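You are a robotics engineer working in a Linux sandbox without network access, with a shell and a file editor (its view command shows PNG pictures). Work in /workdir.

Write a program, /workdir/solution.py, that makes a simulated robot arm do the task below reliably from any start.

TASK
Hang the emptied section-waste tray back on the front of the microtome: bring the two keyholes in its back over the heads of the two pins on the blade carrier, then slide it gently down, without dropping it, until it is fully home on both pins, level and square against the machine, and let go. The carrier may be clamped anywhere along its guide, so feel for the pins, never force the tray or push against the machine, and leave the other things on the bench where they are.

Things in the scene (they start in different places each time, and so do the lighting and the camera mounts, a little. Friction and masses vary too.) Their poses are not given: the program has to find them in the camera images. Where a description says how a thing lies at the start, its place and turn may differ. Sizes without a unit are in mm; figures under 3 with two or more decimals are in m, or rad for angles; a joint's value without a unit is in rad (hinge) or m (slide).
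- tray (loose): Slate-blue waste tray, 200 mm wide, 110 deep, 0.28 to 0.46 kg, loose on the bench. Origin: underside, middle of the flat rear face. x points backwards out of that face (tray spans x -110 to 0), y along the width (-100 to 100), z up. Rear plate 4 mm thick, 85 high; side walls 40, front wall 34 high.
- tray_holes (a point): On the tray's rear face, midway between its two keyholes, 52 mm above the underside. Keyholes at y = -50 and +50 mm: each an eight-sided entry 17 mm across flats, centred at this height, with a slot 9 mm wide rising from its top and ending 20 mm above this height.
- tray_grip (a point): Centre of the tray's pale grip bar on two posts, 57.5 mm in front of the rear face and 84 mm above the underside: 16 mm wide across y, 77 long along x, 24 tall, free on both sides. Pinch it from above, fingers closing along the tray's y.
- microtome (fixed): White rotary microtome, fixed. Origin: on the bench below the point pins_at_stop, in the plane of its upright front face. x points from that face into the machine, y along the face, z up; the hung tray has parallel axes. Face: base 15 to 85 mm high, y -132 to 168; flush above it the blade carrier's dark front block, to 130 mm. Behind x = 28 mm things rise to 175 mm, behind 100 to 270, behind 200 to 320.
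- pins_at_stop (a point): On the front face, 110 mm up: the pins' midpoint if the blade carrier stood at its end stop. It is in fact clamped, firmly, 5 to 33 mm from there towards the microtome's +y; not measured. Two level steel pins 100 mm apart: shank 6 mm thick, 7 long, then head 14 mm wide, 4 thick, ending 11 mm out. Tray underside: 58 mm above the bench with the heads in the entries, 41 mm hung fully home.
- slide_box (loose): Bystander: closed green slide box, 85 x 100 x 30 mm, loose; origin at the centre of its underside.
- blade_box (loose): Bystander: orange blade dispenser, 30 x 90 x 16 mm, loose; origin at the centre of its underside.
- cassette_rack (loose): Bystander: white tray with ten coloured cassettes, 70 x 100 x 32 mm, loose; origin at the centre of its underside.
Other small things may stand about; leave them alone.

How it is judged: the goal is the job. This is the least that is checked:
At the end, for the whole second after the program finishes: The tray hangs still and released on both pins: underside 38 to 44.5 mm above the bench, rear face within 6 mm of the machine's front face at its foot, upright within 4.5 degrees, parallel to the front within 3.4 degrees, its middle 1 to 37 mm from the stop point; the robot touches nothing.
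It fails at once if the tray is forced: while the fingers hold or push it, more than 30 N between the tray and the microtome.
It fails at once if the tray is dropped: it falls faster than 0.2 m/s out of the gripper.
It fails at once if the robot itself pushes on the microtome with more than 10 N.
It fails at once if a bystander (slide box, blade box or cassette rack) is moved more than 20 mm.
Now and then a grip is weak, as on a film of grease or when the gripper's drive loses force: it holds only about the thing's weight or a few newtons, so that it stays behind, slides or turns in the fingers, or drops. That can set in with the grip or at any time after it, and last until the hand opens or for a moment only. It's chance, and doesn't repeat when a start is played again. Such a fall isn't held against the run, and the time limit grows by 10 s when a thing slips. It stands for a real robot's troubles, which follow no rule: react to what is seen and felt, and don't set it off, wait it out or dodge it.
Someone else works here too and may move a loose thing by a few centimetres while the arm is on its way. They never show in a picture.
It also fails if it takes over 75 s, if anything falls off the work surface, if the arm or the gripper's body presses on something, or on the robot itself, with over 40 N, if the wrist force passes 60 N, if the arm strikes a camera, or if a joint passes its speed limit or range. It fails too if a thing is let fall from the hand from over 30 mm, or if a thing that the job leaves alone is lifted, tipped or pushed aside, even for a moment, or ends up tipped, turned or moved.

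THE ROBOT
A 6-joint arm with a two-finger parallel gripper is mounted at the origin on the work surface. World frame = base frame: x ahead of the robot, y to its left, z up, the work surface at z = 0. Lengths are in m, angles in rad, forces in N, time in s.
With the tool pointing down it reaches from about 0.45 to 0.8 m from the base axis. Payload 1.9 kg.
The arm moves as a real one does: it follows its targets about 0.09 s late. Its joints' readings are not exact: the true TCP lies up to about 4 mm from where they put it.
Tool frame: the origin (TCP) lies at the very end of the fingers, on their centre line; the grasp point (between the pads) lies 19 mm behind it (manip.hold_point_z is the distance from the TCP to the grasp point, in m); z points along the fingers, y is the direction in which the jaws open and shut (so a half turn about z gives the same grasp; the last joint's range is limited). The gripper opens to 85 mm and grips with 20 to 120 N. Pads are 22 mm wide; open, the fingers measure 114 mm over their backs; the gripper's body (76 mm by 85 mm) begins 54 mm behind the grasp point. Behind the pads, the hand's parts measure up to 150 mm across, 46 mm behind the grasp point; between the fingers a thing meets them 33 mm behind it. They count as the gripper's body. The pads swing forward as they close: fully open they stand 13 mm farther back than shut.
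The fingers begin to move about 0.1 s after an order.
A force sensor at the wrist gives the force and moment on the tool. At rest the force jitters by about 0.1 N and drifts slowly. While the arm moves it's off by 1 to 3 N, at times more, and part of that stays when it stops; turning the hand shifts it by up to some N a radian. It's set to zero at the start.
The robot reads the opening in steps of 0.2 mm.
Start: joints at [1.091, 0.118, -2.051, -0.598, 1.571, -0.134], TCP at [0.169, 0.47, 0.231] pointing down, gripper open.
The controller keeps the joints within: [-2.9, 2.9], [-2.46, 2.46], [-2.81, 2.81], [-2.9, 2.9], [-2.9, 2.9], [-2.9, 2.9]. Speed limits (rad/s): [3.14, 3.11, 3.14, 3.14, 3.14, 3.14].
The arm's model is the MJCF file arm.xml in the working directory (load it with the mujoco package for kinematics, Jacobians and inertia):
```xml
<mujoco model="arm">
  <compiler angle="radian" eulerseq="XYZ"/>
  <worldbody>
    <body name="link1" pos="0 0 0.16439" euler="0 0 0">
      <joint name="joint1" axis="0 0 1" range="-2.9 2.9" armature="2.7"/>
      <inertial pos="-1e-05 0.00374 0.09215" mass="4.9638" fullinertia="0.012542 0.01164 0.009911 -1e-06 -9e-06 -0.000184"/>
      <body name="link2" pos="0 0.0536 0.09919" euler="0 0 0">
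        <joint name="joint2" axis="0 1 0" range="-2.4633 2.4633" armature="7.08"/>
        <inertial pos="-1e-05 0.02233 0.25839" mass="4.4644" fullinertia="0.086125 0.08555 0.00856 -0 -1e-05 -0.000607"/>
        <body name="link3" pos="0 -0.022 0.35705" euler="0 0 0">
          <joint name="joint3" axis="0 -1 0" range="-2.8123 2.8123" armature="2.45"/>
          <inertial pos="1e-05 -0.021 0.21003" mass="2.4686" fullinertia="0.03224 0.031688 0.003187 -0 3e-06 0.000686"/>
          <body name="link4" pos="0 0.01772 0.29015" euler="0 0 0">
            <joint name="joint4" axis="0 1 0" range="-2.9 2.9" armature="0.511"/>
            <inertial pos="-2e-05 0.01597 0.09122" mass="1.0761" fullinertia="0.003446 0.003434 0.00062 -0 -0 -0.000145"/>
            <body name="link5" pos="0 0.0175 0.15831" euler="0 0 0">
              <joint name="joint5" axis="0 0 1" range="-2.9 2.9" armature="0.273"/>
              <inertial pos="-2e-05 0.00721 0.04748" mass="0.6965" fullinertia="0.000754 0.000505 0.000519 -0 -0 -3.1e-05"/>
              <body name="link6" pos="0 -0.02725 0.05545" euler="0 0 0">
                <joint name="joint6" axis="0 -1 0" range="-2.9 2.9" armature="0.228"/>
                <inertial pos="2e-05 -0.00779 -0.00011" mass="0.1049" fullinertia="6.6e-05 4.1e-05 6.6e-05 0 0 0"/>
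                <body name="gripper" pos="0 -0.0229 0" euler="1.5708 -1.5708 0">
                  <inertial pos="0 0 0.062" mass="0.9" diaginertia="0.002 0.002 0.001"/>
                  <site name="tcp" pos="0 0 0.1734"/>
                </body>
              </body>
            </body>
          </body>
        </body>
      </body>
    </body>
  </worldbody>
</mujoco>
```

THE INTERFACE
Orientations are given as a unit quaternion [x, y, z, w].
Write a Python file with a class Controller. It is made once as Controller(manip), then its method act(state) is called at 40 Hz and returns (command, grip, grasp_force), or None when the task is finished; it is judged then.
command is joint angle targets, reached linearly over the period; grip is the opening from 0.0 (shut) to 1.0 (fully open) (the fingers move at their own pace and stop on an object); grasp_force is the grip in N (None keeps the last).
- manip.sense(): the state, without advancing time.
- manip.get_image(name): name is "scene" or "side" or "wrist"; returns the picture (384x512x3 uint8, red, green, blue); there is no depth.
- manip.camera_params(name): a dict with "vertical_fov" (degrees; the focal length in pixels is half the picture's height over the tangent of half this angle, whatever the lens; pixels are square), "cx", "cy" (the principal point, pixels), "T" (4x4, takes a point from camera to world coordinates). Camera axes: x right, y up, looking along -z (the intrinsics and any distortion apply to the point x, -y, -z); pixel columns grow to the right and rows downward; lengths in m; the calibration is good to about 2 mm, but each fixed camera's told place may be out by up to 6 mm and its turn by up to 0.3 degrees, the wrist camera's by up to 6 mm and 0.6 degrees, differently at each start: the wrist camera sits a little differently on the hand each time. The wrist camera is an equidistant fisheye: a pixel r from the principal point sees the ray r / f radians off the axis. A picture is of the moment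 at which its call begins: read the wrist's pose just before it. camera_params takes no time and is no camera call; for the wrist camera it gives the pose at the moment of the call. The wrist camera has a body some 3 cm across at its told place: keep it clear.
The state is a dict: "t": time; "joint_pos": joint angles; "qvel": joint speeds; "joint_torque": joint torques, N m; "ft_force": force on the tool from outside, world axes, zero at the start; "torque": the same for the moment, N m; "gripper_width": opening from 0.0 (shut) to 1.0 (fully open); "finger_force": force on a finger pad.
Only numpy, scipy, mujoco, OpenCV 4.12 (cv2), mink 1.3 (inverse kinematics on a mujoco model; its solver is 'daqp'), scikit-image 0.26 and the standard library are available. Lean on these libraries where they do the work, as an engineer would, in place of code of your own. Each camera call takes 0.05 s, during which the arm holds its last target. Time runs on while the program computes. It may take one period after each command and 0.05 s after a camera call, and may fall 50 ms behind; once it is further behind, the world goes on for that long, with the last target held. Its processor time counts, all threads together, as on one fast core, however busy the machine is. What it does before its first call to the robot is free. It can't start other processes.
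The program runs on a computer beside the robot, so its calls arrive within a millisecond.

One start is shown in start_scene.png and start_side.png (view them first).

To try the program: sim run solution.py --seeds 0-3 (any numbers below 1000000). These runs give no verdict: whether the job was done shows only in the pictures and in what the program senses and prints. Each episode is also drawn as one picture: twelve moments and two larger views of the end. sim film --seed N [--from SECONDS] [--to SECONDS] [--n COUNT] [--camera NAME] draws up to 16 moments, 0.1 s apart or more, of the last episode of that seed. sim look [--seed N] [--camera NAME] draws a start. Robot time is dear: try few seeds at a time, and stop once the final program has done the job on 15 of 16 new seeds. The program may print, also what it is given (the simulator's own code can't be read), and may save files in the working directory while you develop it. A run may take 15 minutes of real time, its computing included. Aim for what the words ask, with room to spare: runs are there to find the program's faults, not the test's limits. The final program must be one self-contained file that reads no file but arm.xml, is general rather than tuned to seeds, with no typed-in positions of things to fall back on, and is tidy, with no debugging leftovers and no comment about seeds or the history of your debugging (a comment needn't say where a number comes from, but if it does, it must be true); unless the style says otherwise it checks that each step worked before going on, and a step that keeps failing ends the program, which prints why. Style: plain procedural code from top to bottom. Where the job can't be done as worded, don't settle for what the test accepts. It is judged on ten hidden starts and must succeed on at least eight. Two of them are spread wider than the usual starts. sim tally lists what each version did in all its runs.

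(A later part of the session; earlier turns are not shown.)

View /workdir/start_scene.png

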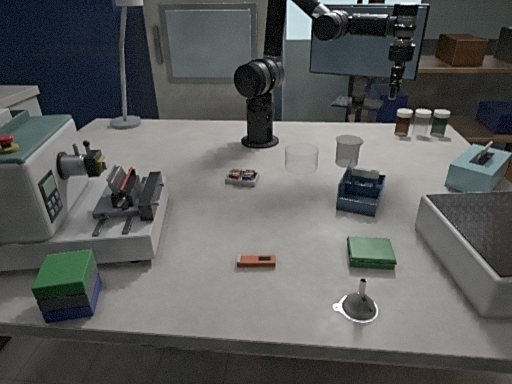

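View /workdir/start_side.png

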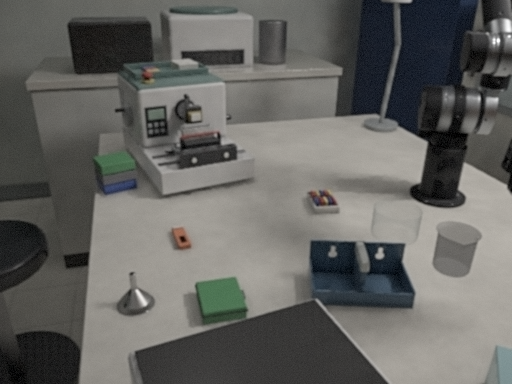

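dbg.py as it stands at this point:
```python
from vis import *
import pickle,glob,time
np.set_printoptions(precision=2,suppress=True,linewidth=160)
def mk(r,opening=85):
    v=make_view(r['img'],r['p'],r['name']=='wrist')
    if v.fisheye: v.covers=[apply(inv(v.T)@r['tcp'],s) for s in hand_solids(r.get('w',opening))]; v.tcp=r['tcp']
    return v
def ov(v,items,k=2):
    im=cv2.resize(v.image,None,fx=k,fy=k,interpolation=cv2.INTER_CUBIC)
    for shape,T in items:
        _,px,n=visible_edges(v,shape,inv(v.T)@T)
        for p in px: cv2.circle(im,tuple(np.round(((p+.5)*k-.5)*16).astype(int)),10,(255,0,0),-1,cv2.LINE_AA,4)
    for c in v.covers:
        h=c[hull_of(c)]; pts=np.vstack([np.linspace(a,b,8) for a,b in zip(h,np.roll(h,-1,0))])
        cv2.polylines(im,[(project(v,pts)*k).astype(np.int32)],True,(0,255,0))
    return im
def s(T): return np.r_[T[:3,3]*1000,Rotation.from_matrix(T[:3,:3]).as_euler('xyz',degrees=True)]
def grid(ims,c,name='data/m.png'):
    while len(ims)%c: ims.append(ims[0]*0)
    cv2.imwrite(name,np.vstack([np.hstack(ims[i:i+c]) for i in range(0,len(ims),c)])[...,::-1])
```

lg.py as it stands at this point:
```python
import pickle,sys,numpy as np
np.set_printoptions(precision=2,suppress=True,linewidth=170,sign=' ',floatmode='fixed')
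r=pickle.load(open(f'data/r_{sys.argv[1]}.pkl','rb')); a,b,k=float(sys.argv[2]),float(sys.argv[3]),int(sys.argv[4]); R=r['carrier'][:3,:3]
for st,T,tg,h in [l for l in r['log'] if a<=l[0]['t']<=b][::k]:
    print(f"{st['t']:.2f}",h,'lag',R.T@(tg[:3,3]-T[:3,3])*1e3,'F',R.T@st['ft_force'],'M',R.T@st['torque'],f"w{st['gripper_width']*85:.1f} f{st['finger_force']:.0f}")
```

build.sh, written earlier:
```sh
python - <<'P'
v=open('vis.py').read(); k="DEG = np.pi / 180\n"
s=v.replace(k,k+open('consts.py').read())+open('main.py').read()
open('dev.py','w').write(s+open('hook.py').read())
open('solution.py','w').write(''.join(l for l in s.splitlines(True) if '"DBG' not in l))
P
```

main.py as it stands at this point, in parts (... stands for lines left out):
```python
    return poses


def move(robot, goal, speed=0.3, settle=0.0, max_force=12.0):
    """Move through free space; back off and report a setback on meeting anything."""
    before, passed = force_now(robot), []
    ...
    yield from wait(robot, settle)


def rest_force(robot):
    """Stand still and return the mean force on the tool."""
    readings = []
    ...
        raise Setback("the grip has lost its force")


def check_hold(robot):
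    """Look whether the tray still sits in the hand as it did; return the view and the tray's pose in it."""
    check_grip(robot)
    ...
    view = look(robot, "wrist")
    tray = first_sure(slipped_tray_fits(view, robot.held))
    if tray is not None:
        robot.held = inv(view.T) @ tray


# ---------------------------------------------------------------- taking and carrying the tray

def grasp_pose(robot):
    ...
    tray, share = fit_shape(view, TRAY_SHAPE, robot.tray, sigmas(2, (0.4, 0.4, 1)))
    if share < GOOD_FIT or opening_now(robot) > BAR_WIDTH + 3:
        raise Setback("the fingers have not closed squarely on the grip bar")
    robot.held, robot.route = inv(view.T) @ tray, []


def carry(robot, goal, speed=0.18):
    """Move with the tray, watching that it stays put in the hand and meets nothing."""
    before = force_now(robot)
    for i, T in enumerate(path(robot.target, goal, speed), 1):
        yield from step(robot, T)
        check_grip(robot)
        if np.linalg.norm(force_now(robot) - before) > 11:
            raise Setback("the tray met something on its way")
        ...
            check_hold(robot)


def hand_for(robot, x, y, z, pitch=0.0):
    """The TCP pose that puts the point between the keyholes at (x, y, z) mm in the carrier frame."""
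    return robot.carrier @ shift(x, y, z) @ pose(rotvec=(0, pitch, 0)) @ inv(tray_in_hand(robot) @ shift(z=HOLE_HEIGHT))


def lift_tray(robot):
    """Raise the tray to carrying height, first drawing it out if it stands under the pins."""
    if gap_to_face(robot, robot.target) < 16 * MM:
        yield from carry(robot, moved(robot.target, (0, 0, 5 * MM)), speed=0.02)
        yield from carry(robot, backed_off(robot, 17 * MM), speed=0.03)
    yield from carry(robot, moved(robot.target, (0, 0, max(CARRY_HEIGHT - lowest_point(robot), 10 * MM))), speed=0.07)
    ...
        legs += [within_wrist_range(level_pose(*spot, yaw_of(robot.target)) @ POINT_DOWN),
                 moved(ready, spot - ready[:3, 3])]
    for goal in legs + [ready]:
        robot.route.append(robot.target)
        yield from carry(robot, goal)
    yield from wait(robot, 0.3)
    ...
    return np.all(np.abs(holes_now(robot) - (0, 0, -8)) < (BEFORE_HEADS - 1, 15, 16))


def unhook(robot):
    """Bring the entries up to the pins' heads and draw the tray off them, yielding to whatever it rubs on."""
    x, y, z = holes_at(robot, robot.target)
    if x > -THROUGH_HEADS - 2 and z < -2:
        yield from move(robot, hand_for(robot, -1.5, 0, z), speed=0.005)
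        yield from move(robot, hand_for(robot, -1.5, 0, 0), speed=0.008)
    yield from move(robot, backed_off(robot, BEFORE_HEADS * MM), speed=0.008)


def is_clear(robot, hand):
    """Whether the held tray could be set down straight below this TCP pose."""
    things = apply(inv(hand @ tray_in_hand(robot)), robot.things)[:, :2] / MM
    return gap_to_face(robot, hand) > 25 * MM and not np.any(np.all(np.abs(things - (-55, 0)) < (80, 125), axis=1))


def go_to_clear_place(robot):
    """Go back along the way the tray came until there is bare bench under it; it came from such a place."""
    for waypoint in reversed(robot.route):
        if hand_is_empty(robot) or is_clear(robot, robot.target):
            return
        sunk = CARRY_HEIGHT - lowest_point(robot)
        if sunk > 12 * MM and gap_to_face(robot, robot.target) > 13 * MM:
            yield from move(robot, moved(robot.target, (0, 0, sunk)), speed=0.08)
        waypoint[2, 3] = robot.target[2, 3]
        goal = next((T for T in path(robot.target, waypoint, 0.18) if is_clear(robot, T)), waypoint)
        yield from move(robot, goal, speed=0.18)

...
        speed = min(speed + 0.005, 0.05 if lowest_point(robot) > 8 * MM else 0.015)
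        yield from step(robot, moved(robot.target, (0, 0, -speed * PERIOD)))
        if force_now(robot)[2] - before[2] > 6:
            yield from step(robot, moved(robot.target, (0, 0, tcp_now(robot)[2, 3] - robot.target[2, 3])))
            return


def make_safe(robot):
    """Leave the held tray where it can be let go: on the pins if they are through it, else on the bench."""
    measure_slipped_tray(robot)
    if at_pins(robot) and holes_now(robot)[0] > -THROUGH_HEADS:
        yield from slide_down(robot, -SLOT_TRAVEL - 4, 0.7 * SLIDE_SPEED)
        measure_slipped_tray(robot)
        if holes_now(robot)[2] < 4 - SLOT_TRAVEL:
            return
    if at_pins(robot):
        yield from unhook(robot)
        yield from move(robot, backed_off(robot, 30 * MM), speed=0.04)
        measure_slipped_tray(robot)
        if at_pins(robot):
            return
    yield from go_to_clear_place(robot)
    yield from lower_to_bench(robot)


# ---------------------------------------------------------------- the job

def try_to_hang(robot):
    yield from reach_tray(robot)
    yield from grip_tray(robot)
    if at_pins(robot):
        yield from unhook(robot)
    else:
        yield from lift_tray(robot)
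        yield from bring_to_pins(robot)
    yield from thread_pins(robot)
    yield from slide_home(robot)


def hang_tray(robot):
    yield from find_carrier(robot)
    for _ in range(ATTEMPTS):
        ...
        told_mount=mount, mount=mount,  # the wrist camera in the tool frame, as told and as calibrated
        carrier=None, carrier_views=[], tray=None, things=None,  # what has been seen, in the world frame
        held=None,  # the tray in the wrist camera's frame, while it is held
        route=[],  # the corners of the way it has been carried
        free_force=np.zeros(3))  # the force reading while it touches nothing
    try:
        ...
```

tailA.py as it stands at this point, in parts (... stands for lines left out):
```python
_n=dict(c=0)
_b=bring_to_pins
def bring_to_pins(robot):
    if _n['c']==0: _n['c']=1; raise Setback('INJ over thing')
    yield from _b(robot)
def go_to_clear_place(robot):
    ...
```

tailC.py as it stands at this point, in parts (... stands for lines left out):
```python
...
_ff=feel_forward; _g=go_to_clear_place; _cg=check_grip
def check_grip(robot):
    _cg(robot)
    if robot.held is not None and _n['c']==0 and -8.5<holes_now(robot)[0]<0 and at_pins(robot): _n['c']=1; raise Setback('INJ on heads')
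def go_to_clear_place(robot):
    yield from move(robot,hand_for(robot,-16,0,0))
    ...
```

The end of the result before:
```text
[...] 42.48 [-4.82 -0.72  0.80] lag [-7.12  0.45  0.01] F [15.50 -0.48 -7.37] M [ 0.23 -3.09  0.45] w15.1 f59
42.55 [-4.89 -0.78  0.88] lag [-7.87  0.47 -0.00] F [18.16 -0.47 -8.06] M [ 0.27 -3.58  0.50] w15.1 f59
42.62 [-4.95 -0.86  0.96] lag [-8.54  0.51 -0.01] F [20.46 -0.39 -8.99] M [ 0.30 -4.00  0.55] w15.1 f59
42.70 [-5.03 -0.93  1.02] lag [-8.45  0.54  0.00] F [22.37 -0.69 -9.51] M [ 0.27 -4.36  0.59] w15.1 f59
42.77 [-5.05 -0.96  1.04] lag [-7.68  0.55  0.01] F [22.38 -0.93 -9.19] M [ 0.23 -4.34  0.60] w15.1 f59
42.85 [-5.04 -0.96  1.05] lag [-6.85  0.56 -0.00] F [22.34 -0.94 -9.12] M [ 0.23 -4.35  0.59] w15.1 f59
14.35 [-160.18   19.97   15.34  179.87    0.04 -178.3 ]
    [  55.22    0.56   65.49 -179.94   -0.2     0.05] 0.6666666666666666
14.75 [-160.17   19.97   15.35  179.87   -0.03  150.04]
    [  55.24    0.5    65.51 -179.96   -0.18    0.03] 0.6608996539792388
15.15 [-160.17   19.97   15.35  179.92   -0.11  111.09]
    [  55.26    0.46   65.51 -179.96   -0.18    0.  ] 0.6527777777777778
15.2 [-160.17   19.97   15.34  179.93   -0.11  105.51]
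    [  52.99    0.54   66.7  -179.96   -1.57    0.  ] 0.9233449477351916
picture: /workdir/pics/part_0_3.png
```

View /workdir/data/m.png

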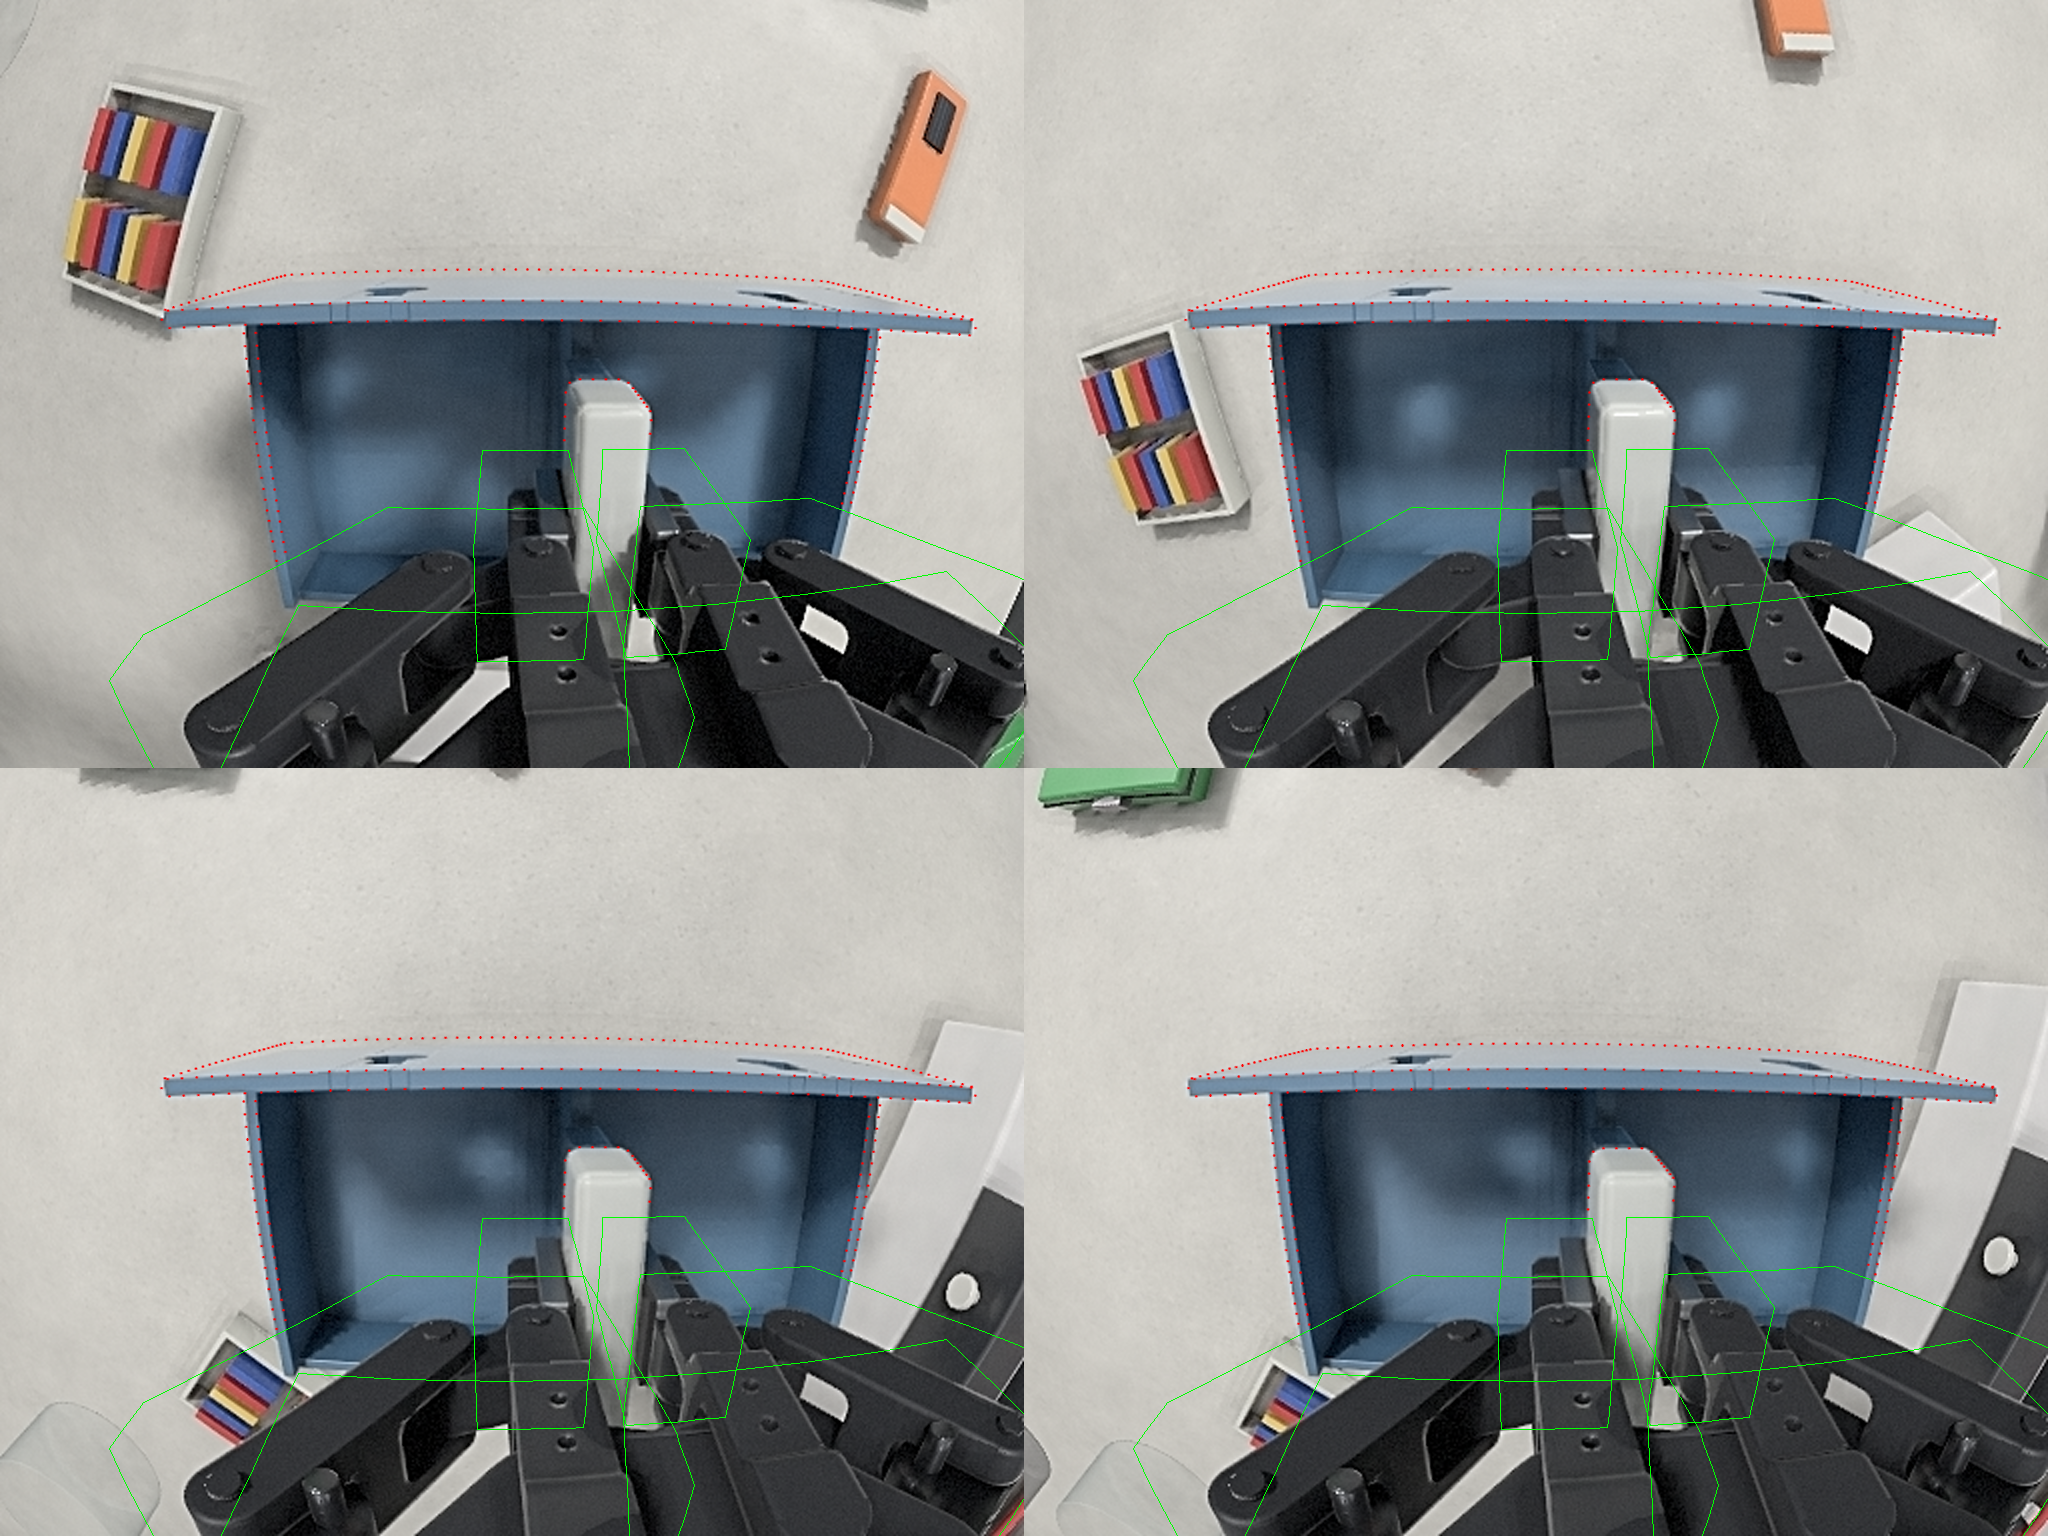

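```bash
cd /workdir; python - <<'E'
s=open('main.py').read()
def sub(a,b,new):
    global s
    i=s.index(a); j=s.index(b,i); s=s[:i]+new+s[j:]
sub("def move(robot","def rest_force",'''def recoil(robot, travel):
    """Stop at once, a little short of where the hand has got to."""
    yield from step(robot, moved(tcp_now(robot), -MM * travel / (np.linalg.norm(travel) + 1e-9)))
    yield from wait(robot, 0.2)


def move(robot, goal, speed=0.3, settle=0.0, max_force=11.0, watch=None):
    """Move through free space, calling `watch` with the period's number; meeting anything is a setback."""
    before, travel = force_now(robot), goal[:3, 3] - robot.target[:3, 3]
    for i, T in enumerate(path(robot.target, goal, speed), 1):
        yield from step(robot, T)
        if np.linalg.norm(force_now(robot) - before) > max_force:
            yield from recoil(robot, travel)
            raise Setback("the hand met something on its way")
        if watch:
            watch(i)
    yield from wait(robot, settle)


''')
sub("def carry(robot","def hand_for",'''def carry(robot, goal, speed=0.18):
    """Move with the tray, feeling the grip all the way and looking at it several times a second."""
    yield from move(robot, goal, speed, watch=lambda i: check_grip(robot) if i % 14 else check_hold(robot))


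''')
sub("def check_hold(robot","# ---------------------------------------------------------------- taking",'''def held_tray_fits(view, held):
    """Fits of a tray that sits in the hand as before, or has turned about the pads or slid down them."""
    yield fit_shape(view, TRAY_SHAPE, view.T @ held, sigmas(1.5, 0.4))
    yield fit_shape(view, TRAY_SHAPE, view.T @ held, sigmas((4, 1, 3), (0.4, 2, 0.4)))
    bar = shift(*GRIP_POINT)
    for turn, sunk in itertools.product((0, -8, 8), (4, 14, 26)):
        yield fit_far_off(view, view.T @ held @ bar @ pose((0, 0, -sunk * MM), (0, turn * DEG, 0)) @ inv(bar))


def check_hold(robot):
    """Look whether the tray still sits in the hand as it did; return the view and the tray's pose in it."""
    check_grip(robot)
    view = look(robot, "wrist")
    tray = first_sure(itertools.islice(held_tray_fits(view, robot.held), 2))
    if tray is None or np.any(np.abs(difference(view.T @ robot.held, tray)) > sigmas(2.5, 1.3)):
        raise Setback("the tray has slipped in the fingers")
    return view, inv(view.T) @ tray


def measure_slipped_tray(robot):
    """Update where the tray sits in the hand, if that can be seen."""
    view = look(robot, "wrist")
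    tray = first_sure(held_tray_fits(view, robot.held))
    if tray is not None:
        robot.held = inv(view.T) @ tray


''')
s=s.replace("robot.held, robot.route = inv(view.T) @ tray, []","robot.held = inv(view.T) @ tray")
s=s.replace('''stands under the pins."""
''','''stands under the pins."""
    robot.route = []
''')
s=s.replace("robot.route.append(robot.target)","robot.route.append(robot.target @ tray_in_hand(robot))")
sub("def unhook(robot","def is_clear",'''def unhook(robot):
    """Draw the tray off the pins' heads, yielding to whatever it rubs on; return whether it came free."""
    backwards = np.array([-FEEL_SPEED * PERIOD, 0, 0])
    for _ in range(round(5 / PERIOD)):
        if gap_to_face(robot, tcp_now(robot)) > 12.5 * MM:
            yield from move(robot, backed_off(robot, 30 * MM), speed=0.04)
            measure_slipped_tray(robot)
            return hand_is_empty(robot) or not at_pins(robot)
        felt = yield from give_way(robot, backwards)
        if felt[0] > 8 or np.linalg.norm(felt) > MAX_CONTACT_FORCE:
            break
    yield from recoil(robot, -robot.carrier[:3, 0])
    return False


''')
s=s.replace("for waypoint in reversed(robot.route):","for tray in reversed(robot.route):").replace("        waypoint[2, 3] = robot.target[2, 3]\n","        waypoint = within_wrist_range(tray @ inv(tray_in_hand(robot)))\n        waypoint[2, 3] = robot.target[2, 3]\n")
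s=s.replace("""            yield from step(robot, moved(robot.target, (0, 0, tcp_now(robot)[2, 3] - robot.target[2, 3])))
""","""            yield from step(robot, tcp_now(robot))
""")
sub("def make_safe(robot","def hang_tray",'''def make_safe(robot):
    """Leave the held tray where it can be let go: on the pins if they are in its slots, else on the bench."""
    measure_slipped_tray(robot)
    if at_pins(robot) and holes_now(robot)[0] > -THROUGH_HEADS - 1:
        yield from slide_down(robot, -SLOT_TRAVEL - 4, 0.7 * SLIDE_SPEED)
        measure_slipped_tray(robot)
        if holes_now(robot)[2] < -6:
            return
    try:
        if at_pins(robot) and not (yield from unhook(robot)):
            return
        yield from go_to_clear_place(robot)
    except Setback as setback:
        report(robot, setback)
    yield from lower_to_bench(robot)


# ---------------------------------------------------------------- the job

def try_to_hang(robot):
    yield from reach_tray(robot)
    yield from grip_tray(robot)
    if at_pins(robot):
        raise Setback("the tray is caught on the pins, but not home")
    yield from lift_tray(robot)
    yield from bring_to_pins(robot)
    yield from thread_pins(robot)
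    yield from slide_home(robot)


''')
s=s.replace("# the corners of the way it has been carried","# its poses at the corners of the way it has been carried")
open('main.py','w').write(s)
E
sh build.sh; rm data/r_*
cat > tailA.py <<'E'
_n=dict(c=0)
_b=bring_to_pins; _g=go_to_clear_place
def bring_to_pins(robot):
    if _n['c']==0: _n['c']=1; raise Setback('INJ over thing')
    yield from _b(robot)
def go_to_clear_place(robot):
    if _n['c']!=1: yield from _g(robot); return
    _n['c']=2
    T=robot.target@tray_in_hand(robot); q=apply(inv(T),robot.things)[:,:2]/MM
    c=q[np.argmin(np.linalg.norm(q-(-55,0),axis=1))]; c=q[np.linalg.norm(q-c,axis=1)<110].mean(0); print('box',c)
    yield from move(robot,moved(robot.target,T[:3,:3]@np.r_[c-(-55,np.sign(c[1])*100),0]*MM))
    P=robot.target@tray_in_hand(robot)
    yield from move(robot,P@pose(rotvec=(np.sign(c[1])*10.5*DEG,0,0))@inv(P)@robot.target)
E
cat > tailC.py <<'E'
_n=dict(c=0,t=0,h=0)
_ff=feel_forward; _g=go_to_clear_place; _cg=check_grip
def check_grip(robot):
    _cg(robot)
    if robot.held is not None and _n['c']==0 and -8.5<holes_now(robot)[0]<0 and at_pins(robot): _n['c']=1; raise Setback('INJ on heads')
def go_to_clear_place(robot):
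    if _n['c']!=1: yield from _g(robot); return
    _n['c']=2
    yield from move(robot,hand_for(robot,-16,0,0))
    yield from move(robot,hand_for(robot,-16,0,-50))
    yield from move(robot,hand_for(robot,-6,0,-50))
E
for k in A B C; do cat dev.py tail$k.py > inj$k.py; done
sim run injA.py --seeds 7; sim run injB.py --seeds 23; sim run injC.py --seeds 3
```

```text
seed 7: ran (47.76 s, 0.36 s of it while the program computed)
  peaks (forces smoothed over 0.04 s; joint_speed as a share of its limit): {'wrist_N': 7.45, 'joint_speed': 0.66}
  printed:
    11.4 s: INJ over thing
    box [-109.29  159.81]
    DBG hangs 0.0 [0. 0. 0. 0. 0. 0.]
    19.3 s: the tray has slipped in the fingers
    DBG hangs 0.0 [0. 0. 0. 0. 0. 0.]
    25.6 s: the grip has lost its force
    DBG hangs 0.0 [0. 0. 0. 0. 0. 0.]
    DBG peck 0 0 -0.5400086056703449 40.3833
    DBG borne [ -2.43   0.36 -17.53] [-0.17 -0.5   3.29]
    DBG rest [ -2.42   0.43 -17.63] [-0.11 -0.16  5.64]
    DBG hangs 0.8489010989010989 [ 0.36  0.43  0.5   0.15 -0.73  0.08]
    46.3 s: the tray hangs on both pins
    data/r_2728.pkl C [ 469.4  -204.27  111.25   -0.13   -0.13  -95.93] X [ 2.39 -0.32 -0.47  0.15  0.24 -0.01]
    C0.99 C0.95 C0.71 T0.95 T0.89 T0.97 T0.97 T0.96 T0.90 T0.90 T0.90 T0.00 T0.91 T0.90 T0.90 T0.90 T0.92 T0.91 T0.00 T0.92 T0.88 T0.92 T0.91 T0.92 T0.00 T0.89 T0.88 T0.94 T0.92 T0.86 T0.90 T0.91 T0.94 T0.95 T0.93 T0.89 T0.88 T0.98 T0.99 T0.98 T0.98 T0.98 T0.98 T0.97 T0.85
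seed 7 drawn, picture: /workdir/pics/film_21_7.png
1 run
seed 23: ran (41.72 s, 0.82 s of it while the program computed)
  peaks (forces smoothed over 0.04 s; joint_speed as a share of its limit): {'wrist_N': 6.27, 'joint_speed': 0.64}; upsets: ['tray was moved 27 mm at 1.1 s']
  printed:
    17.0 s: INJ before heads
    DBG hangs 0.4186046511627907 [ 2.93 -8.46 -2.48  0.69  0.16  0.17]
    DBG peck 0 0 0.3244412118419077 30.2333
    30.5 s: INJ threaded
    DBG borne [ -0.8    0.36 -18.01] [ 0.29 -0.5   3.47]
    DBG hangs 0.9741935483870968 [ 0.4   0.1  -0.36 -0.08 -0.06  0.04]
    38.3 s: the tray is caught on the pins, but not home
    DBG borne [ -3.03   0.36 -19.28] [ 0.84 -0.85  5.29]
    DBG hangs 0.9647435897435898 [ 0.46  0.14 -0.37 -0.12 -0.15 -0.02]
    40.3 s: the tray hangs on both pins
    data/r_5411.pkl C [577.71  -4.95 111.61   0.15  -0.13 -82.78] X [-0.44  1.98 -3.35  0.26  0.4  -0.21]
    C0.99 C0.97 C0.76 T0.93 T0.93 T0.94 T0.95 T0.90 T0.94 T0.92 T0.95 T0.94 T0.96 T0.99 T0.99 T0.95 C0.85 T0.97 T0.94 T0.94 T0.42 T0.94 T0.89 T0.94 T0.94 T0.96 T0.98 T0.97 T0.98 C0.83 T0.99 T0.94 T1.00 T0.99 T0.99 T0.97 T0.86 T0.89 T0.92 T0.94 T0.94 T0.94 T0.96
seed 23 drawn, picture: /workdir/pics/film_22_23.png
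1 run
seed 3: ran (43.15 s, 0.9 s of it while the program computed)
  peaks (forces smoothed over 0.04 s; joint_speed as a share of its limit): {'wrist_N': 6.1, 'joint_speed': 0.67}; upsets: ['tray was moved 25 mm at 1.6 s']
  printed:
    20.7 s: INJ on heads
    DBG hangs 0.26200873362445415 [ 1.75  2.85 -0.14 -0.5   0.46 -0.05]
    DBG peck 0 0 0.2939000271866077 35.85
    DBG borne [ -1.79   0.33 -17.53] [-0.55 -0.63  3.11]
    DBG rest [ -1.76   0.37 -17.62] [-0.48 -0.37  5.24]
    DBG hangs 0.940251572327044 [ 0.15  0.31 -0.08  0.15 -0.15  0.05]
    41.9 s: the tray hangs on both pins
    data/r_7915.pkl C [ 586.1  -204.46  111.55    0.02   -0.13  -88.3 ] X [-1.03  0.2  -1.58  0.   -0.06 -0.37]
    C1.00 C1.00 C0.73 T0.96 T0.96 T0.98 T0.99 T0.98 T0.99 T0.99 T0.99 T0.99 T0.99 T1.00 T0.98 T0.98 T0.97 T0.94 T0.96 T0.99 T0.95 T0.94 T0.94 T0.95 C0.85 T0.95 T0.92 T0.94 T0.94 T0.26 T0.95 T0.91 T0.93 T0.92 T0.94 T0.93 T0.94 T0.94 T0.95 C0.89 T0.95 T0.89 T0.95 T0.94
seed 3 drawn, picture: /workdir/pics/film_23_3.png
1 run
```

View /workdir/pics/film_21_7.png

```bash
cd /workdir; python - <<'E'
from dbg import *
r=pickle.load(open('data/r_2728.pkl','rb')); ims=[]
for v in r['views']:
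  if 12<v.t<33 and v.name=='wrist':
    for f in v.fits: 
      if f[4]>0: print(round(v.t,1),s(v.tcp),'W',s(f[3]),'H',s(inv(v.tcp)@f[3]),round(f[4],2))
E
python lg.py 2728 18 19.6 3;python lg.py 2728 24.6 27 3; python lg.py 7915 35.5 40.5 5
```

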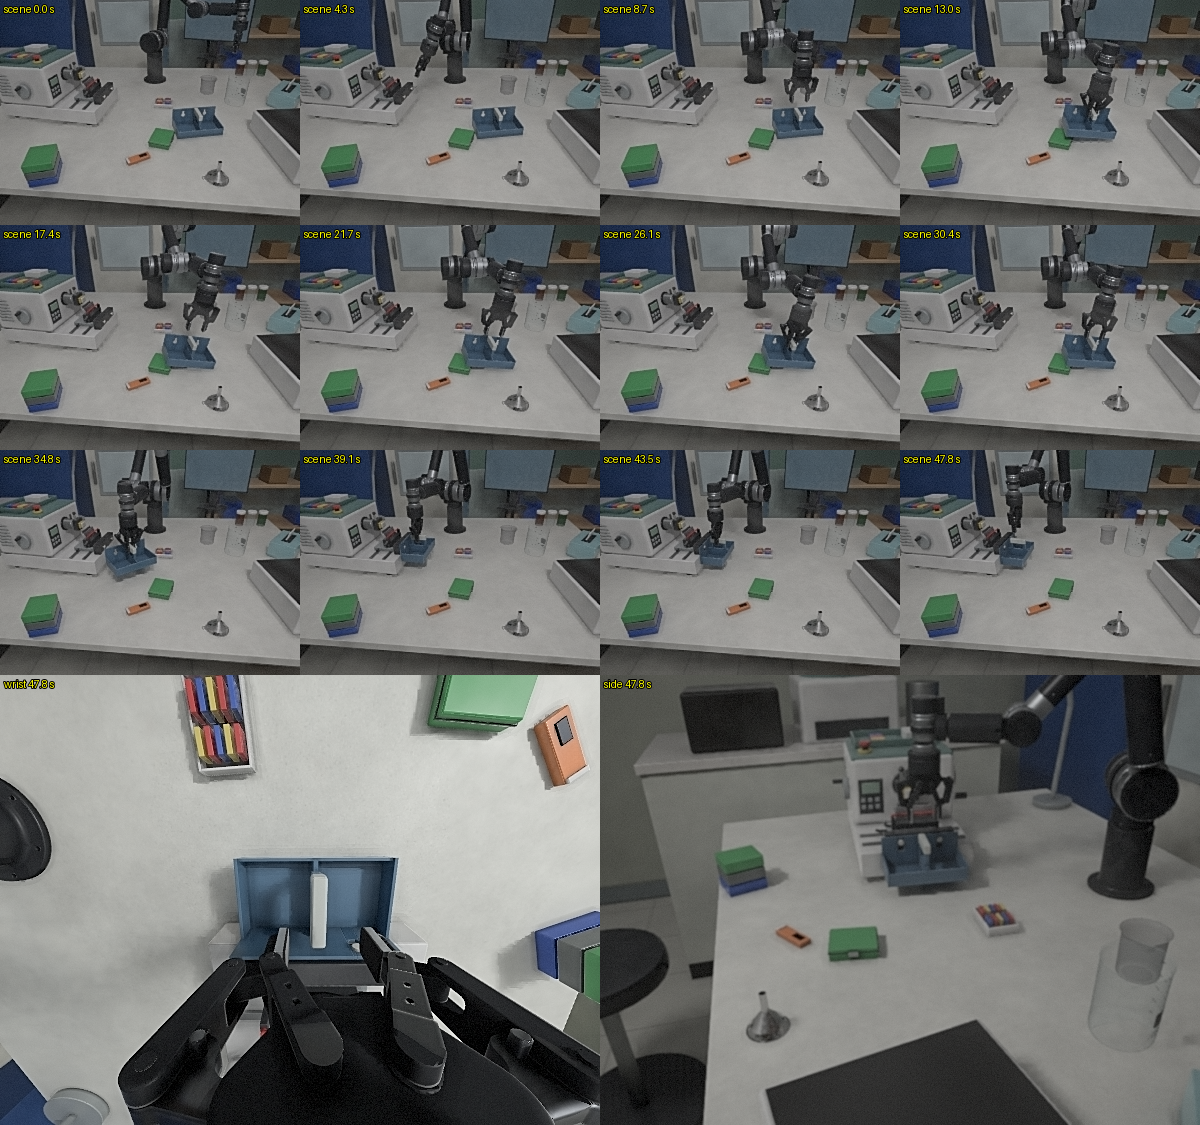

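```text
16.3 [673.17 203.47 210.61 179.97  -0.06  13.37] W [ 621.9   176.37   21.18   11.24    0.15 -166.75] H [ -56.33   14.42  189.38 -168.79   -0.1  -179.88] 0.91
17.1 [669.72 213.73 157.71 168.82  -0.18  13.15] W [ 622.03  176.35   21.72   11.5     0.02 -166.79] H [ -55.36   -1.25  138.2  -179.67    0.14  179.9 ] 0.9
18.3 [672.57 201.15  83.33 168.5    0.01  13.21] W [ 622.25  176.62   21.71   11.63   -0.09 -166.86] H [ -54.58   -0.15   62.87 -179.87    0.09 -179.96] 0.9
18.9 [672.62 201.07  83.4  168.47   0.    13.21] W [ 622.39  175.33   21.77   11.55   -0.19 -166.69] H [ -54.78    0.99   63.1  -179.98    0.17  179.87] 0.9
19.3 [670.54 200.52  93.04 168.47   0.34  13.21] W [ 621.07  174.22   28.86   11.59   -0.39 -166.49] H [ -53.78    1.11   66.06 -179.94   -0.02  179.7 ] 0.92
19.3 [670.89 200.61  98.42 168.47   0.27  13.21] W [ 621.43  174.3    34.3    11.6    -0.41 -166.48] H [ -53.86    1.15   65.94 -179.93    0.07  179.67] 0.91
22.9 [674.64 202.13 210.55 179.94  -0.05  13.63] W [ 623.82  174.01   21.88   11.65   -0.14 -166.02] H [ -56.19   15.14  188.64 -168.42    0.19  179.65] 0.92
23.7 [671.65 213.06 158.2  168.42   0.09  13.88] W [ 623.92  174.25   22.15   11.72   -0.21 -166.11] H [ -55.43   -1.64  138.63 -179.86    0.12  179.96] 0.88
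24.9 [674.31 200.    83.47 168.28   0.25  13.89] W [ 624.15  174.53   22.09   11.75   -0.25 -166.15] H [ -54.54   -0.1    62.9  -179.96    0.01 -179.96] 0.92
25.5 [674.37 199.96  83.54 168.27   0.24  13.9 ] W [ 624.36  173.45   22.07   11.67   -0.3  -165.96] H [-54.66   0.88  63.2  179.94   0.04 179.85] 0.91
25.6 [674.35 199.96  83.51 168.27   0.24  13.9 ] W [ 624.37  173.37   22.17   11.67   -0.32 -165.91] H [-54.64   1.    63.09 179.94   0.04 179.8 ] 0.92
28.9 [675.01 201.02 210.97 179.95  -0.09  14.18] W [ 623.54  174.28   21.67   11.6    -0.29 -165.7 ] H [ -56.75   13.16  189.22 -168.45    0.38  179.89] 0.89
29.8 [671.43 213.62 157.53 168.46   0.27  14.2 ] W [ 623.74  174.62   22.28   11.64   -0.35 -165.82] H [ -55.17   -1.53  138.   -179.9     0.08 -180.  ] 0.88
30.9 [674.16 200.58  83.49 168.36   0.38  14.18] W [ 623.96  174.88   22.06   11.68   -0.31 -165.83] H [ -54.55   -0.11   63.07 -179.97   -0.07 -179.97] 0.94
31.5 [674.25 200.52  83.57 168.34   0.37  14.18] W [ 624.25  173.78   21.96   11.58   -0.31 -165.66] H [-54.62   0.88  63.45 179.93  -0.09 179.85] 0.92
31.9 [672.14 199.97  93.17 168.34   0.73  14.18] W [ 621.71  173.13   31.95   11.52   -0.72 -165.63] H [-54.69   0.88  63.41 179.87  -0.04 179.81] 0.86
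32.3 [674.5  200.57 133.03 168.34   0.28  14.18] W [ 624.59  173.84   71.31   11.52   -0.22 -165.62] H [-54.63   0.88  63.48 179.87  -0.1  179.81] 0.9
32.6 [674.09 200.48 142.55 168.34   0.39  14.18] W [ 624.11  173.73   80.89   11.52   -0.3  -165.61] H [-54.59   0.87  63.52 179.86  -0.13 179.81] 0.91
33.0 [668.47 180.83 143.12 169.19   0.38  14.27] W [ 618.32  154.89   81.23   10.68   -0.28 -165.52] H [-54.58   0.88  63.55 179.86  -0.14 179.81] 0.94
18.01 None lag [ 1.41  0.96 -5.30] F [ 0.51  0.67  0.53] M [-0.03  0.12  0.00] w54.9 f0
18.08 None lag [ 0.61  0.64 -2.41] F [ 0.39  0.12 -0.57] M [-0.05  0.11  0.00] w54.9 f0
18.16 None lag [ 0.02  0.37  0.08] F [ 0.37 -0.29 -0.46] M [-0.05  0.11  0.01] w54.9 f0
18.23 None lag [-0.09  0.18  0.53] F [ 0.60 -0.29  0.13] M [-0.05  0.11 -0.00] w54.9 f0
18.36 None lag [-0.07  0.08  0.43] F [ 0.61 -0.11  0.22] M [-0.04  0.11 -0.01] w54.9 f0
18.43 None lag [-0.08  0.08  0.44] F [ 0.53 -0.16  0.26] M [-0.05  0.11 -0.01] w54.9 f0
18.51 None lag [-0.09  0.09  0.45] F [ 0.49 -0.08  0.15] M [-0.04  0.12 -0.01] w45.6 f0
18.58 None lag [-0.07  0.09  0.45] F [ 0.56 -0.14  0.20] M [-0.04  0.12 -0.00] w34.4 f0
18.66 None lag [-0.08  0.09  0.45] F [ 0.62 -0.15  0.07] M [-0.04  0.12  0.00] w23.1 f0
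18.73 None lag [-0.15  0.02  0.38] F [ 0.28  0.48  1.71] M [ 0.07  0.06  0.01] w15.3 f60
18.81 None lag [-0.16  0.04  0.39] F [-0.22  0.63  1.29] M [ 0.13  0.06  0.05] w15.3 f60
18.93 [-403.32  109.77  -37.42] lag [-0.16  0.03  0.50] F [-0.36  0.57  1.33] M [ 0.12  0.09  0.05] w15.3 f60
19.01 [-403.33  109.76  -37.43] lag [-0.14  0.04  2.31] F [-0.13  0.62  1.28] M [ 0.12  0.09  0.05] w15.3 f60
19.08 [-403.35  109.74  -37.30] lag [-0.11  0.04  5.99] F [ 0.23 -0.17 -2.96] M [-0.14  0.23 -0.02] w15.3 f59
19.16 [-403.15  109.28  -35.58] lag [-0.30  0.48  9.94] F [ 0.57  0.41 -3.16] M [-0.10  0.26 -0.01] w15.6 f26
19.23 [-402.71  108.12  -31.55] lag [-0.71  1.59 13.05] F [ 0.45 -0.20 -3.07] M [-0.11  0.26 -0.02] w15.1 f63
19.41 [-402.97  110.86  -18.51] lag [-0.11 -0.06 -1.00] F [ 0.79  0.22 -1.64] M [-0.02  0.24  0.01] w15.1 f63
19.48 [-403.14  111.35  -17.52] lag [ 0.05 -0.53 -3.57] F [ 0.59 -0.23 -3.89] M [-0.11  0.23  0.00] w15.1 f63
19.56 [-403.15  111.32  -17.61] lag [ 0.05 -0.50 -6.10] F [ 0.11  0.07 -2.53] M [-0.05  0.26 -0.00] w15.1 f63
24.61 None lag [ 1.89  1.17 -5.30] F [ 0.40 -0.14 -0.47] M [-0.07  0.13 -0.01] w54.9 f0
24.68 None lag [ 0.94  0.78 -2.42] F [ 0.91 -0.29 -0.11] M [-0.05  0.10 -0.00] w54.9 f0
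24.76 None lag [ 0.21  0.45  0.07] F [ 0.38 -0.04 -0.14] M [-0.05  0.12  0.01] w54.9 f0
24.83 None lag [ 0.00  0.23  0.53] F [ 0.47  0.07  0.09] M [-0.03  0.11 -0.01] w54.9 f0
24.96 None lag [-0.01  0.13  0.45] F [ 0.49  0.47  0.44] M [-0.04  0.12 -0.01] w54.9 f0
25.03 None lag [ 0.01  0.13  0.45] F [ 0.59  0.25  0.29] M [-0.04  0.12 -0.01] w54.9 f0
25.11 None lag [ 0.00  0.14  0.45] F [ 0.61  0.39  0.31] M [-0.03  0.11 -0.01] w45.6 f0
25.18 None lag [-0.00  0.13  0.45] F [ 0.52  0.23  0.29] M [-0.02  0.12 -0.01] w34.4 f0
25.26 None lag [ 0.02  0.13  0.43] F [ 0.51  0.37  0.37] M [-0.03  0.12 -0.00] w23.1 f0
25.33 None lag [-0.06  0.07  0.39] F [-0.10  0.79  1.99] M [ 0.10  0.12  0.02] w15.3 f60
25.41 None lag [-0.03  0.07  0.38] F [-0.33  0.63  1.51] M [ 0.08  0.15  0.03] w15.3 f60
25.53 [-401.80  111.84  -37.13] lag [-0.01  0.07  0.50] F [-0.54  0.01  1.87] M [-0.03  0.25 -0.05] w15.3 f60
25.66 [-401.69  111.86  -37.06] lag [-0.04  0.10  1.41] F [-0.24  0.15 -0.11] M [-0.05  0.27 -0.03] w15.8 f10
25.73 [-401.69  111.87  -37.05] lag [-0.04  0.09  0.39] F [-0.27  0.18 -0.04] M [-0.05  0.28 -0.03] w15.8 f9
25.81 [-401.69  111.87  -37.04] lag [-0.04  0.10 -0.74] F [-0.36  0.07 -0.12] M [-0.05  0.28 -0.01] w15.8 f9
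25.88 [-401.70  111.87  -37.06] lag [-0.04  0.10 -1.84] F [-0.38  0.13 -0.09] M [-0.07  0.29 -0.04] w15.8 f9
25.96 [-401.84  112.26  -36.78] lag [ 0.10 -0.28 -3.36] F [ 0.14 -0.61 -0.27] M [-0.13  0.23 -0.01] w15.8 f9
26.03 [-402.03  112.83  -37.01] lag [ 0.27 -0.82 -4.37] F [ 0.40 -0.60  1.12] M [-0.14  0.13 -0.01] w15.8 f9
26.11 [-402.02  112.83  -38.42] lag [ 0.26 -0.82 -4.09] F [ 1.30  0.14  1.16] M [-0.00 -0.06 -0.01] w15.8 f9
26.18 [-401.90  112.54  -40.32] lag [ 0.14 -0.54 -3.24] F [ 0.68  0.04  0.64] M [ 0.01 -0.00  0.00] w15.8 f9
26.26 [-401.80  112.27  -42.12] lag [ 0.05 -0.28 -2.51] F [ 1.25 -0.05  0.68] M [-0.00  0.02  0.00] w15.8 f9
26.33 None lag [ 0.01 -0.16 -0.99] F [ 0.30 -0.02  1.34] M [-0.02  0.03 -0.00] w15.8 f9
26.41 None lag [ 0.00 -0.07 -0.19] F [-0.68 -0.62  3.25] M [-0.12  0.23 -0.01] w15.3 f60
26.48 None lag [ 0.05 -0.11 -0.21] F [-0.71 -0.58  2.20] M [-0.19  0.27 -0.01] w15.3 f61
26.56 None lag [ 0.03 -0.10 -0.18] F [-0.81 -0.33  0.67] M [-0.16  0.31 -0.01] w15.6 f26
26.63 None lag [ 0.00 -0.10 -0.17] F [ 0.36  0.18  0.33] M [-0.03  0.12  0.00] w16.4 f0
26.71 None lag [ 0.01 -0.09 -0.15] F [ 0.22  0.04  0.00] M [-0.04  0.13  0.00] w17.1 f0
26.78 None lag [ 0.01 -0.10 -0.18] F [ 0.21  0.22 -0.04] M [-0.05  0.12 -0.00] w17.9 f0
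26.86 None lag [ 0.00 -0.11 -0.18] F [ 0.23  0.21  0.03] M [-0.03  0.12 -0.01] w18.6 f0
26.93 None lag [ 0.01 -0.10 -0.18] F [ 0.30  0.23  0.04] M [-0.03  0.12  0.00] w24.9 f0
35.50 [-1.58 -0.01  0.02] lag [ 0.58  0.01 -0.01] F [ 0.59 -0.59 -4.60] M [-0.00  0.04 -0.01] w15.1 f60
35.62 [-0.82 -0.02  0.01] lag [ 0.57  0.02  0.00] F [ 0.84 -0.10 -4.71] M [ 0.00  0.02  0.01] w15.1 f60
35.75 [-0.06 -0.01  0.03] lag [ 0.57  0.01 -0.02] F [ 0.94  0.22 -4.62] M [ 0.00  0.02 -0.00] w15.1 f60
35.88 [ 0.28  0.02 -0.09] lag [-0.89  0.00  0.08] F [-2.27 -0.10 -4.11] M [-0.04  0.59 -0.00] w15.1 f60
36.00 [ 0.27  0.04 -0.10] lag [-0.87 -0.01  0.09] F [-1.97  0.21 -4.45] M [ 0.01  0.50  0.00] w15.1 f60
36.17 [ 0.28  0.04 -0.09] lag [-0.94 -0.02 -0.67] F [-1.89  0.21 -4.47] M [ 0.01  0.51 -0.00] w15.1 f60
36.30 [ 0.25 -0.10 -0.48] lag [-0.99  0.07 -1.54] F [-1.05  0.18 -4.08] M [ 0.04  0.33  0.11] w15.1 f60
36.42 [ 0.27  0.30 -1.50] lag [-1.15 -0.34 -1.77] F [-4.24 -0.56 -3.70] M [-0.05  0.88  0.14] w15.1 f60
36.55 [ 0.28  0.17 -2.92] lag [-1.29 -0.24 -1.59] F [-1.31  0.04 -4.64] M [ 0.05  0.41  0.16] w15.1 f60
36.67 [ 0.16 -0.14 -4.48] lag [-1.21  0.04 -1.29] F [-0.71 -0.32 -4.24] M [ 0.03  0.27  0.12] w15.1 f60
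36.80 [-0.04 -0.23 -5.85] lag [-1.01  0.13 -1.16] F [ 0.41 -0.32 -4.66] M [-0.01  0.05  0.00] w15.1 f60
36.92 [-0.46 -0.14 -7.14] lag [-0.60  0.07 -1.12] F [ 0.62 -0.48 -4.55] M [-0.00  0.02  0.01] w15.1 f60
37.05 [-0.82 -0.04 -8.44] lag [-0.23  0.00 -1.08] F [ 0.42 -0.07 -4.58] M [-0.00  0.03 -0.00] w15.1 f60
37.17 [-1.03  0.00 -9.72] lag [-0.02 -0.03 -1.05] F [ 0.25  0.15 -4.78] M [ 0.00  0.02 -0.00] w15.1 f60
37.30 [ -1.11   0.03 -10.96] lag [ 0.05 -0.05 -1.06] F [ 0.26 -0.00 -4.32] M [ 0.00  0.02  0.00] w15.1 f60
37.42 [ -1.13   0.03 -12.21] lag [ 0.07 -0.04 -1.06] F [ 0.76 -0.02 -4.52] M [-0.00  0.03  0.01] w15.1 f60
37.55 [ -1.14   0.02 -13.46] lag [-0.03 -0.04 -0.47] F [ 0.46  0.34 -4.84] M [-0.00  0.03  0.01] w15.1 f60
37.67 [ -1.14  -0.01 -13.88] lag [-0.17  0.03 -0.11] F [ 0.65 -0.00 -4.84] M [-0.01  0.02 -0.00] w15.1 f60
37.80 [ -1.36   0.06 -13.73] lag [-0.09 -0.04 -0.26] F [ 0.45 -0.40 -4.58] M [-0.01  0.06  0.00] w15.1 f60
37.92 [ -1.50   0.06 -13.70] lag [-0.08 -0.05 -0.29] F [ 0.29 -0.22 -5.05] M [ 0.00  0.05  0.00] w15.1 f60
38.05 [ -1.62   0.03 -13.76] lag [-0.09 -0.02 -0.24] F [ 0.54 -0.49 -4.57] M [-0.02  0.06 -0.01] w15.1 f60
38.17 [ -1.74   0.01 -13.78] lag [-0.11 -0.01 -0.23] F [ 0.81 -0.32 -4.78] M [ 0.01  0.07  0.00] w15.1 f60
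38.30 [ -1.85   0.00 -13.78] lag [-0.10 -0.00 -0.26] F [ 0.91 -0.08 -4.49] M [-0.00  0.06 -0.02] w15.1 f60
38.42 [ -2.01  -0.01 -13.99] lag [ 0.09  0.02 -0.31] F [ 0.73 -0.20 -4.87] M [-0.01  0.09  0.00] w15.1 f60
38.55 [ -2.02   0.06 -14.34] lag [ 0.10 -0.05 -0.37] F [ 1.00 -0.13 -4.62] M [ 0.00  0.06 -0.01] w15.1 f60
38.67 [ -2.02   0.06 -14.76] lag [ 0.10 -0.05 -0.36] F [ 0.87 -0.02 -4.59] M [ 0.01  0.07  0.00] w15.1 f60
38.80 [ -2.02   0.05 -15.20] lag [ 0.10 -0.04 -0.35] F [ 0.69 -0.21 -4.61] M [ 0.01  0.08  0.00] w15.1 f60
38.92 [ -2.03   0.05 -15.61] lag [ 0.11 -0.04 -0.35] F [ 0.59 -0.53 -4.84] M [-0.00  0.09  0.00] w15.1 f60
39.05 [ -2.02   0.05 -16.03] lag [ 0.10 -0.04 -0.35] F [ 0.47 -0.17 -4.51] M [-0.00  0.08 -0.01] w15.1 f60
39.17 [ -2.03   0.04 -16.46] lag [ 0.11 -0.03 -0.34] F [ 0.57 -0.00 -4.29] M [ 0.00  0.07 -0.00] w15.1 f60
39.30 [ -1.92  -0.01 -16.85] lag [ 0.01  0.02 -0.34] F [ 0.36  0.06 -4.43] M [ 0.00  0.08 -0.02] w15.1 f60
39.42 [ -1.91   0.01 -17.22] lag [-0.01 -0.02 -0.38] F [ 0.20 -0.22 -3.84] M [ 0.01  0.06  0.00] w15.1 f60
39.55 [ -1.83   0.18 -17.37] lag [-0.08 -0.19 -0.61] F [ 0.05 -0.36 -2.87] M [ 0.03  0.01  0.00] w15.1 f60
39.67 [ -1.79   0.33 -17.53] lag [-0.12 -0.33 -0.69] F [-0.05 -0.79 -1.09] M [ 0.01 -0.05 -0.02] w15.1 f60
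39.80 [ -1.77   0.41 -17.59] lag [-0.14 -0.43 -0.60] F [-0.26 -0.94  0.52] M [-0.05  0.01  0.02] w15.1 f60
39.92 [ -1.77   0.38 -17.61] lag [-0.15 -0.40 -0.53] F [-0.12 -0.48  0.71] M [ 0.08 -0.06  0.03] w15.1 f60
40.05 None lag [-0.14 -0.38 -0.50] F [ 0.09 -0.10  0.81] M [ 0.16 -0.09  0.04] w15.1 f60
40.17 None lag [-0.13 -0.37 -0.49] F [ 0.29  0.17  0.93] M [ 0.21 -0.12  0.05] w15.1 f60
40.30 None lag [-0.06 -0.21 -0.31] F [ 0.13 -0.22 -0.10] M [-0.00  0.03  0.01] w16.0 f0
40.42 None lag [ 0.00 -0.03  0.01] F [ 0.70 -0.33 -0.37] M [ 0.00  0.01 -0.00] w17.3 f0
```

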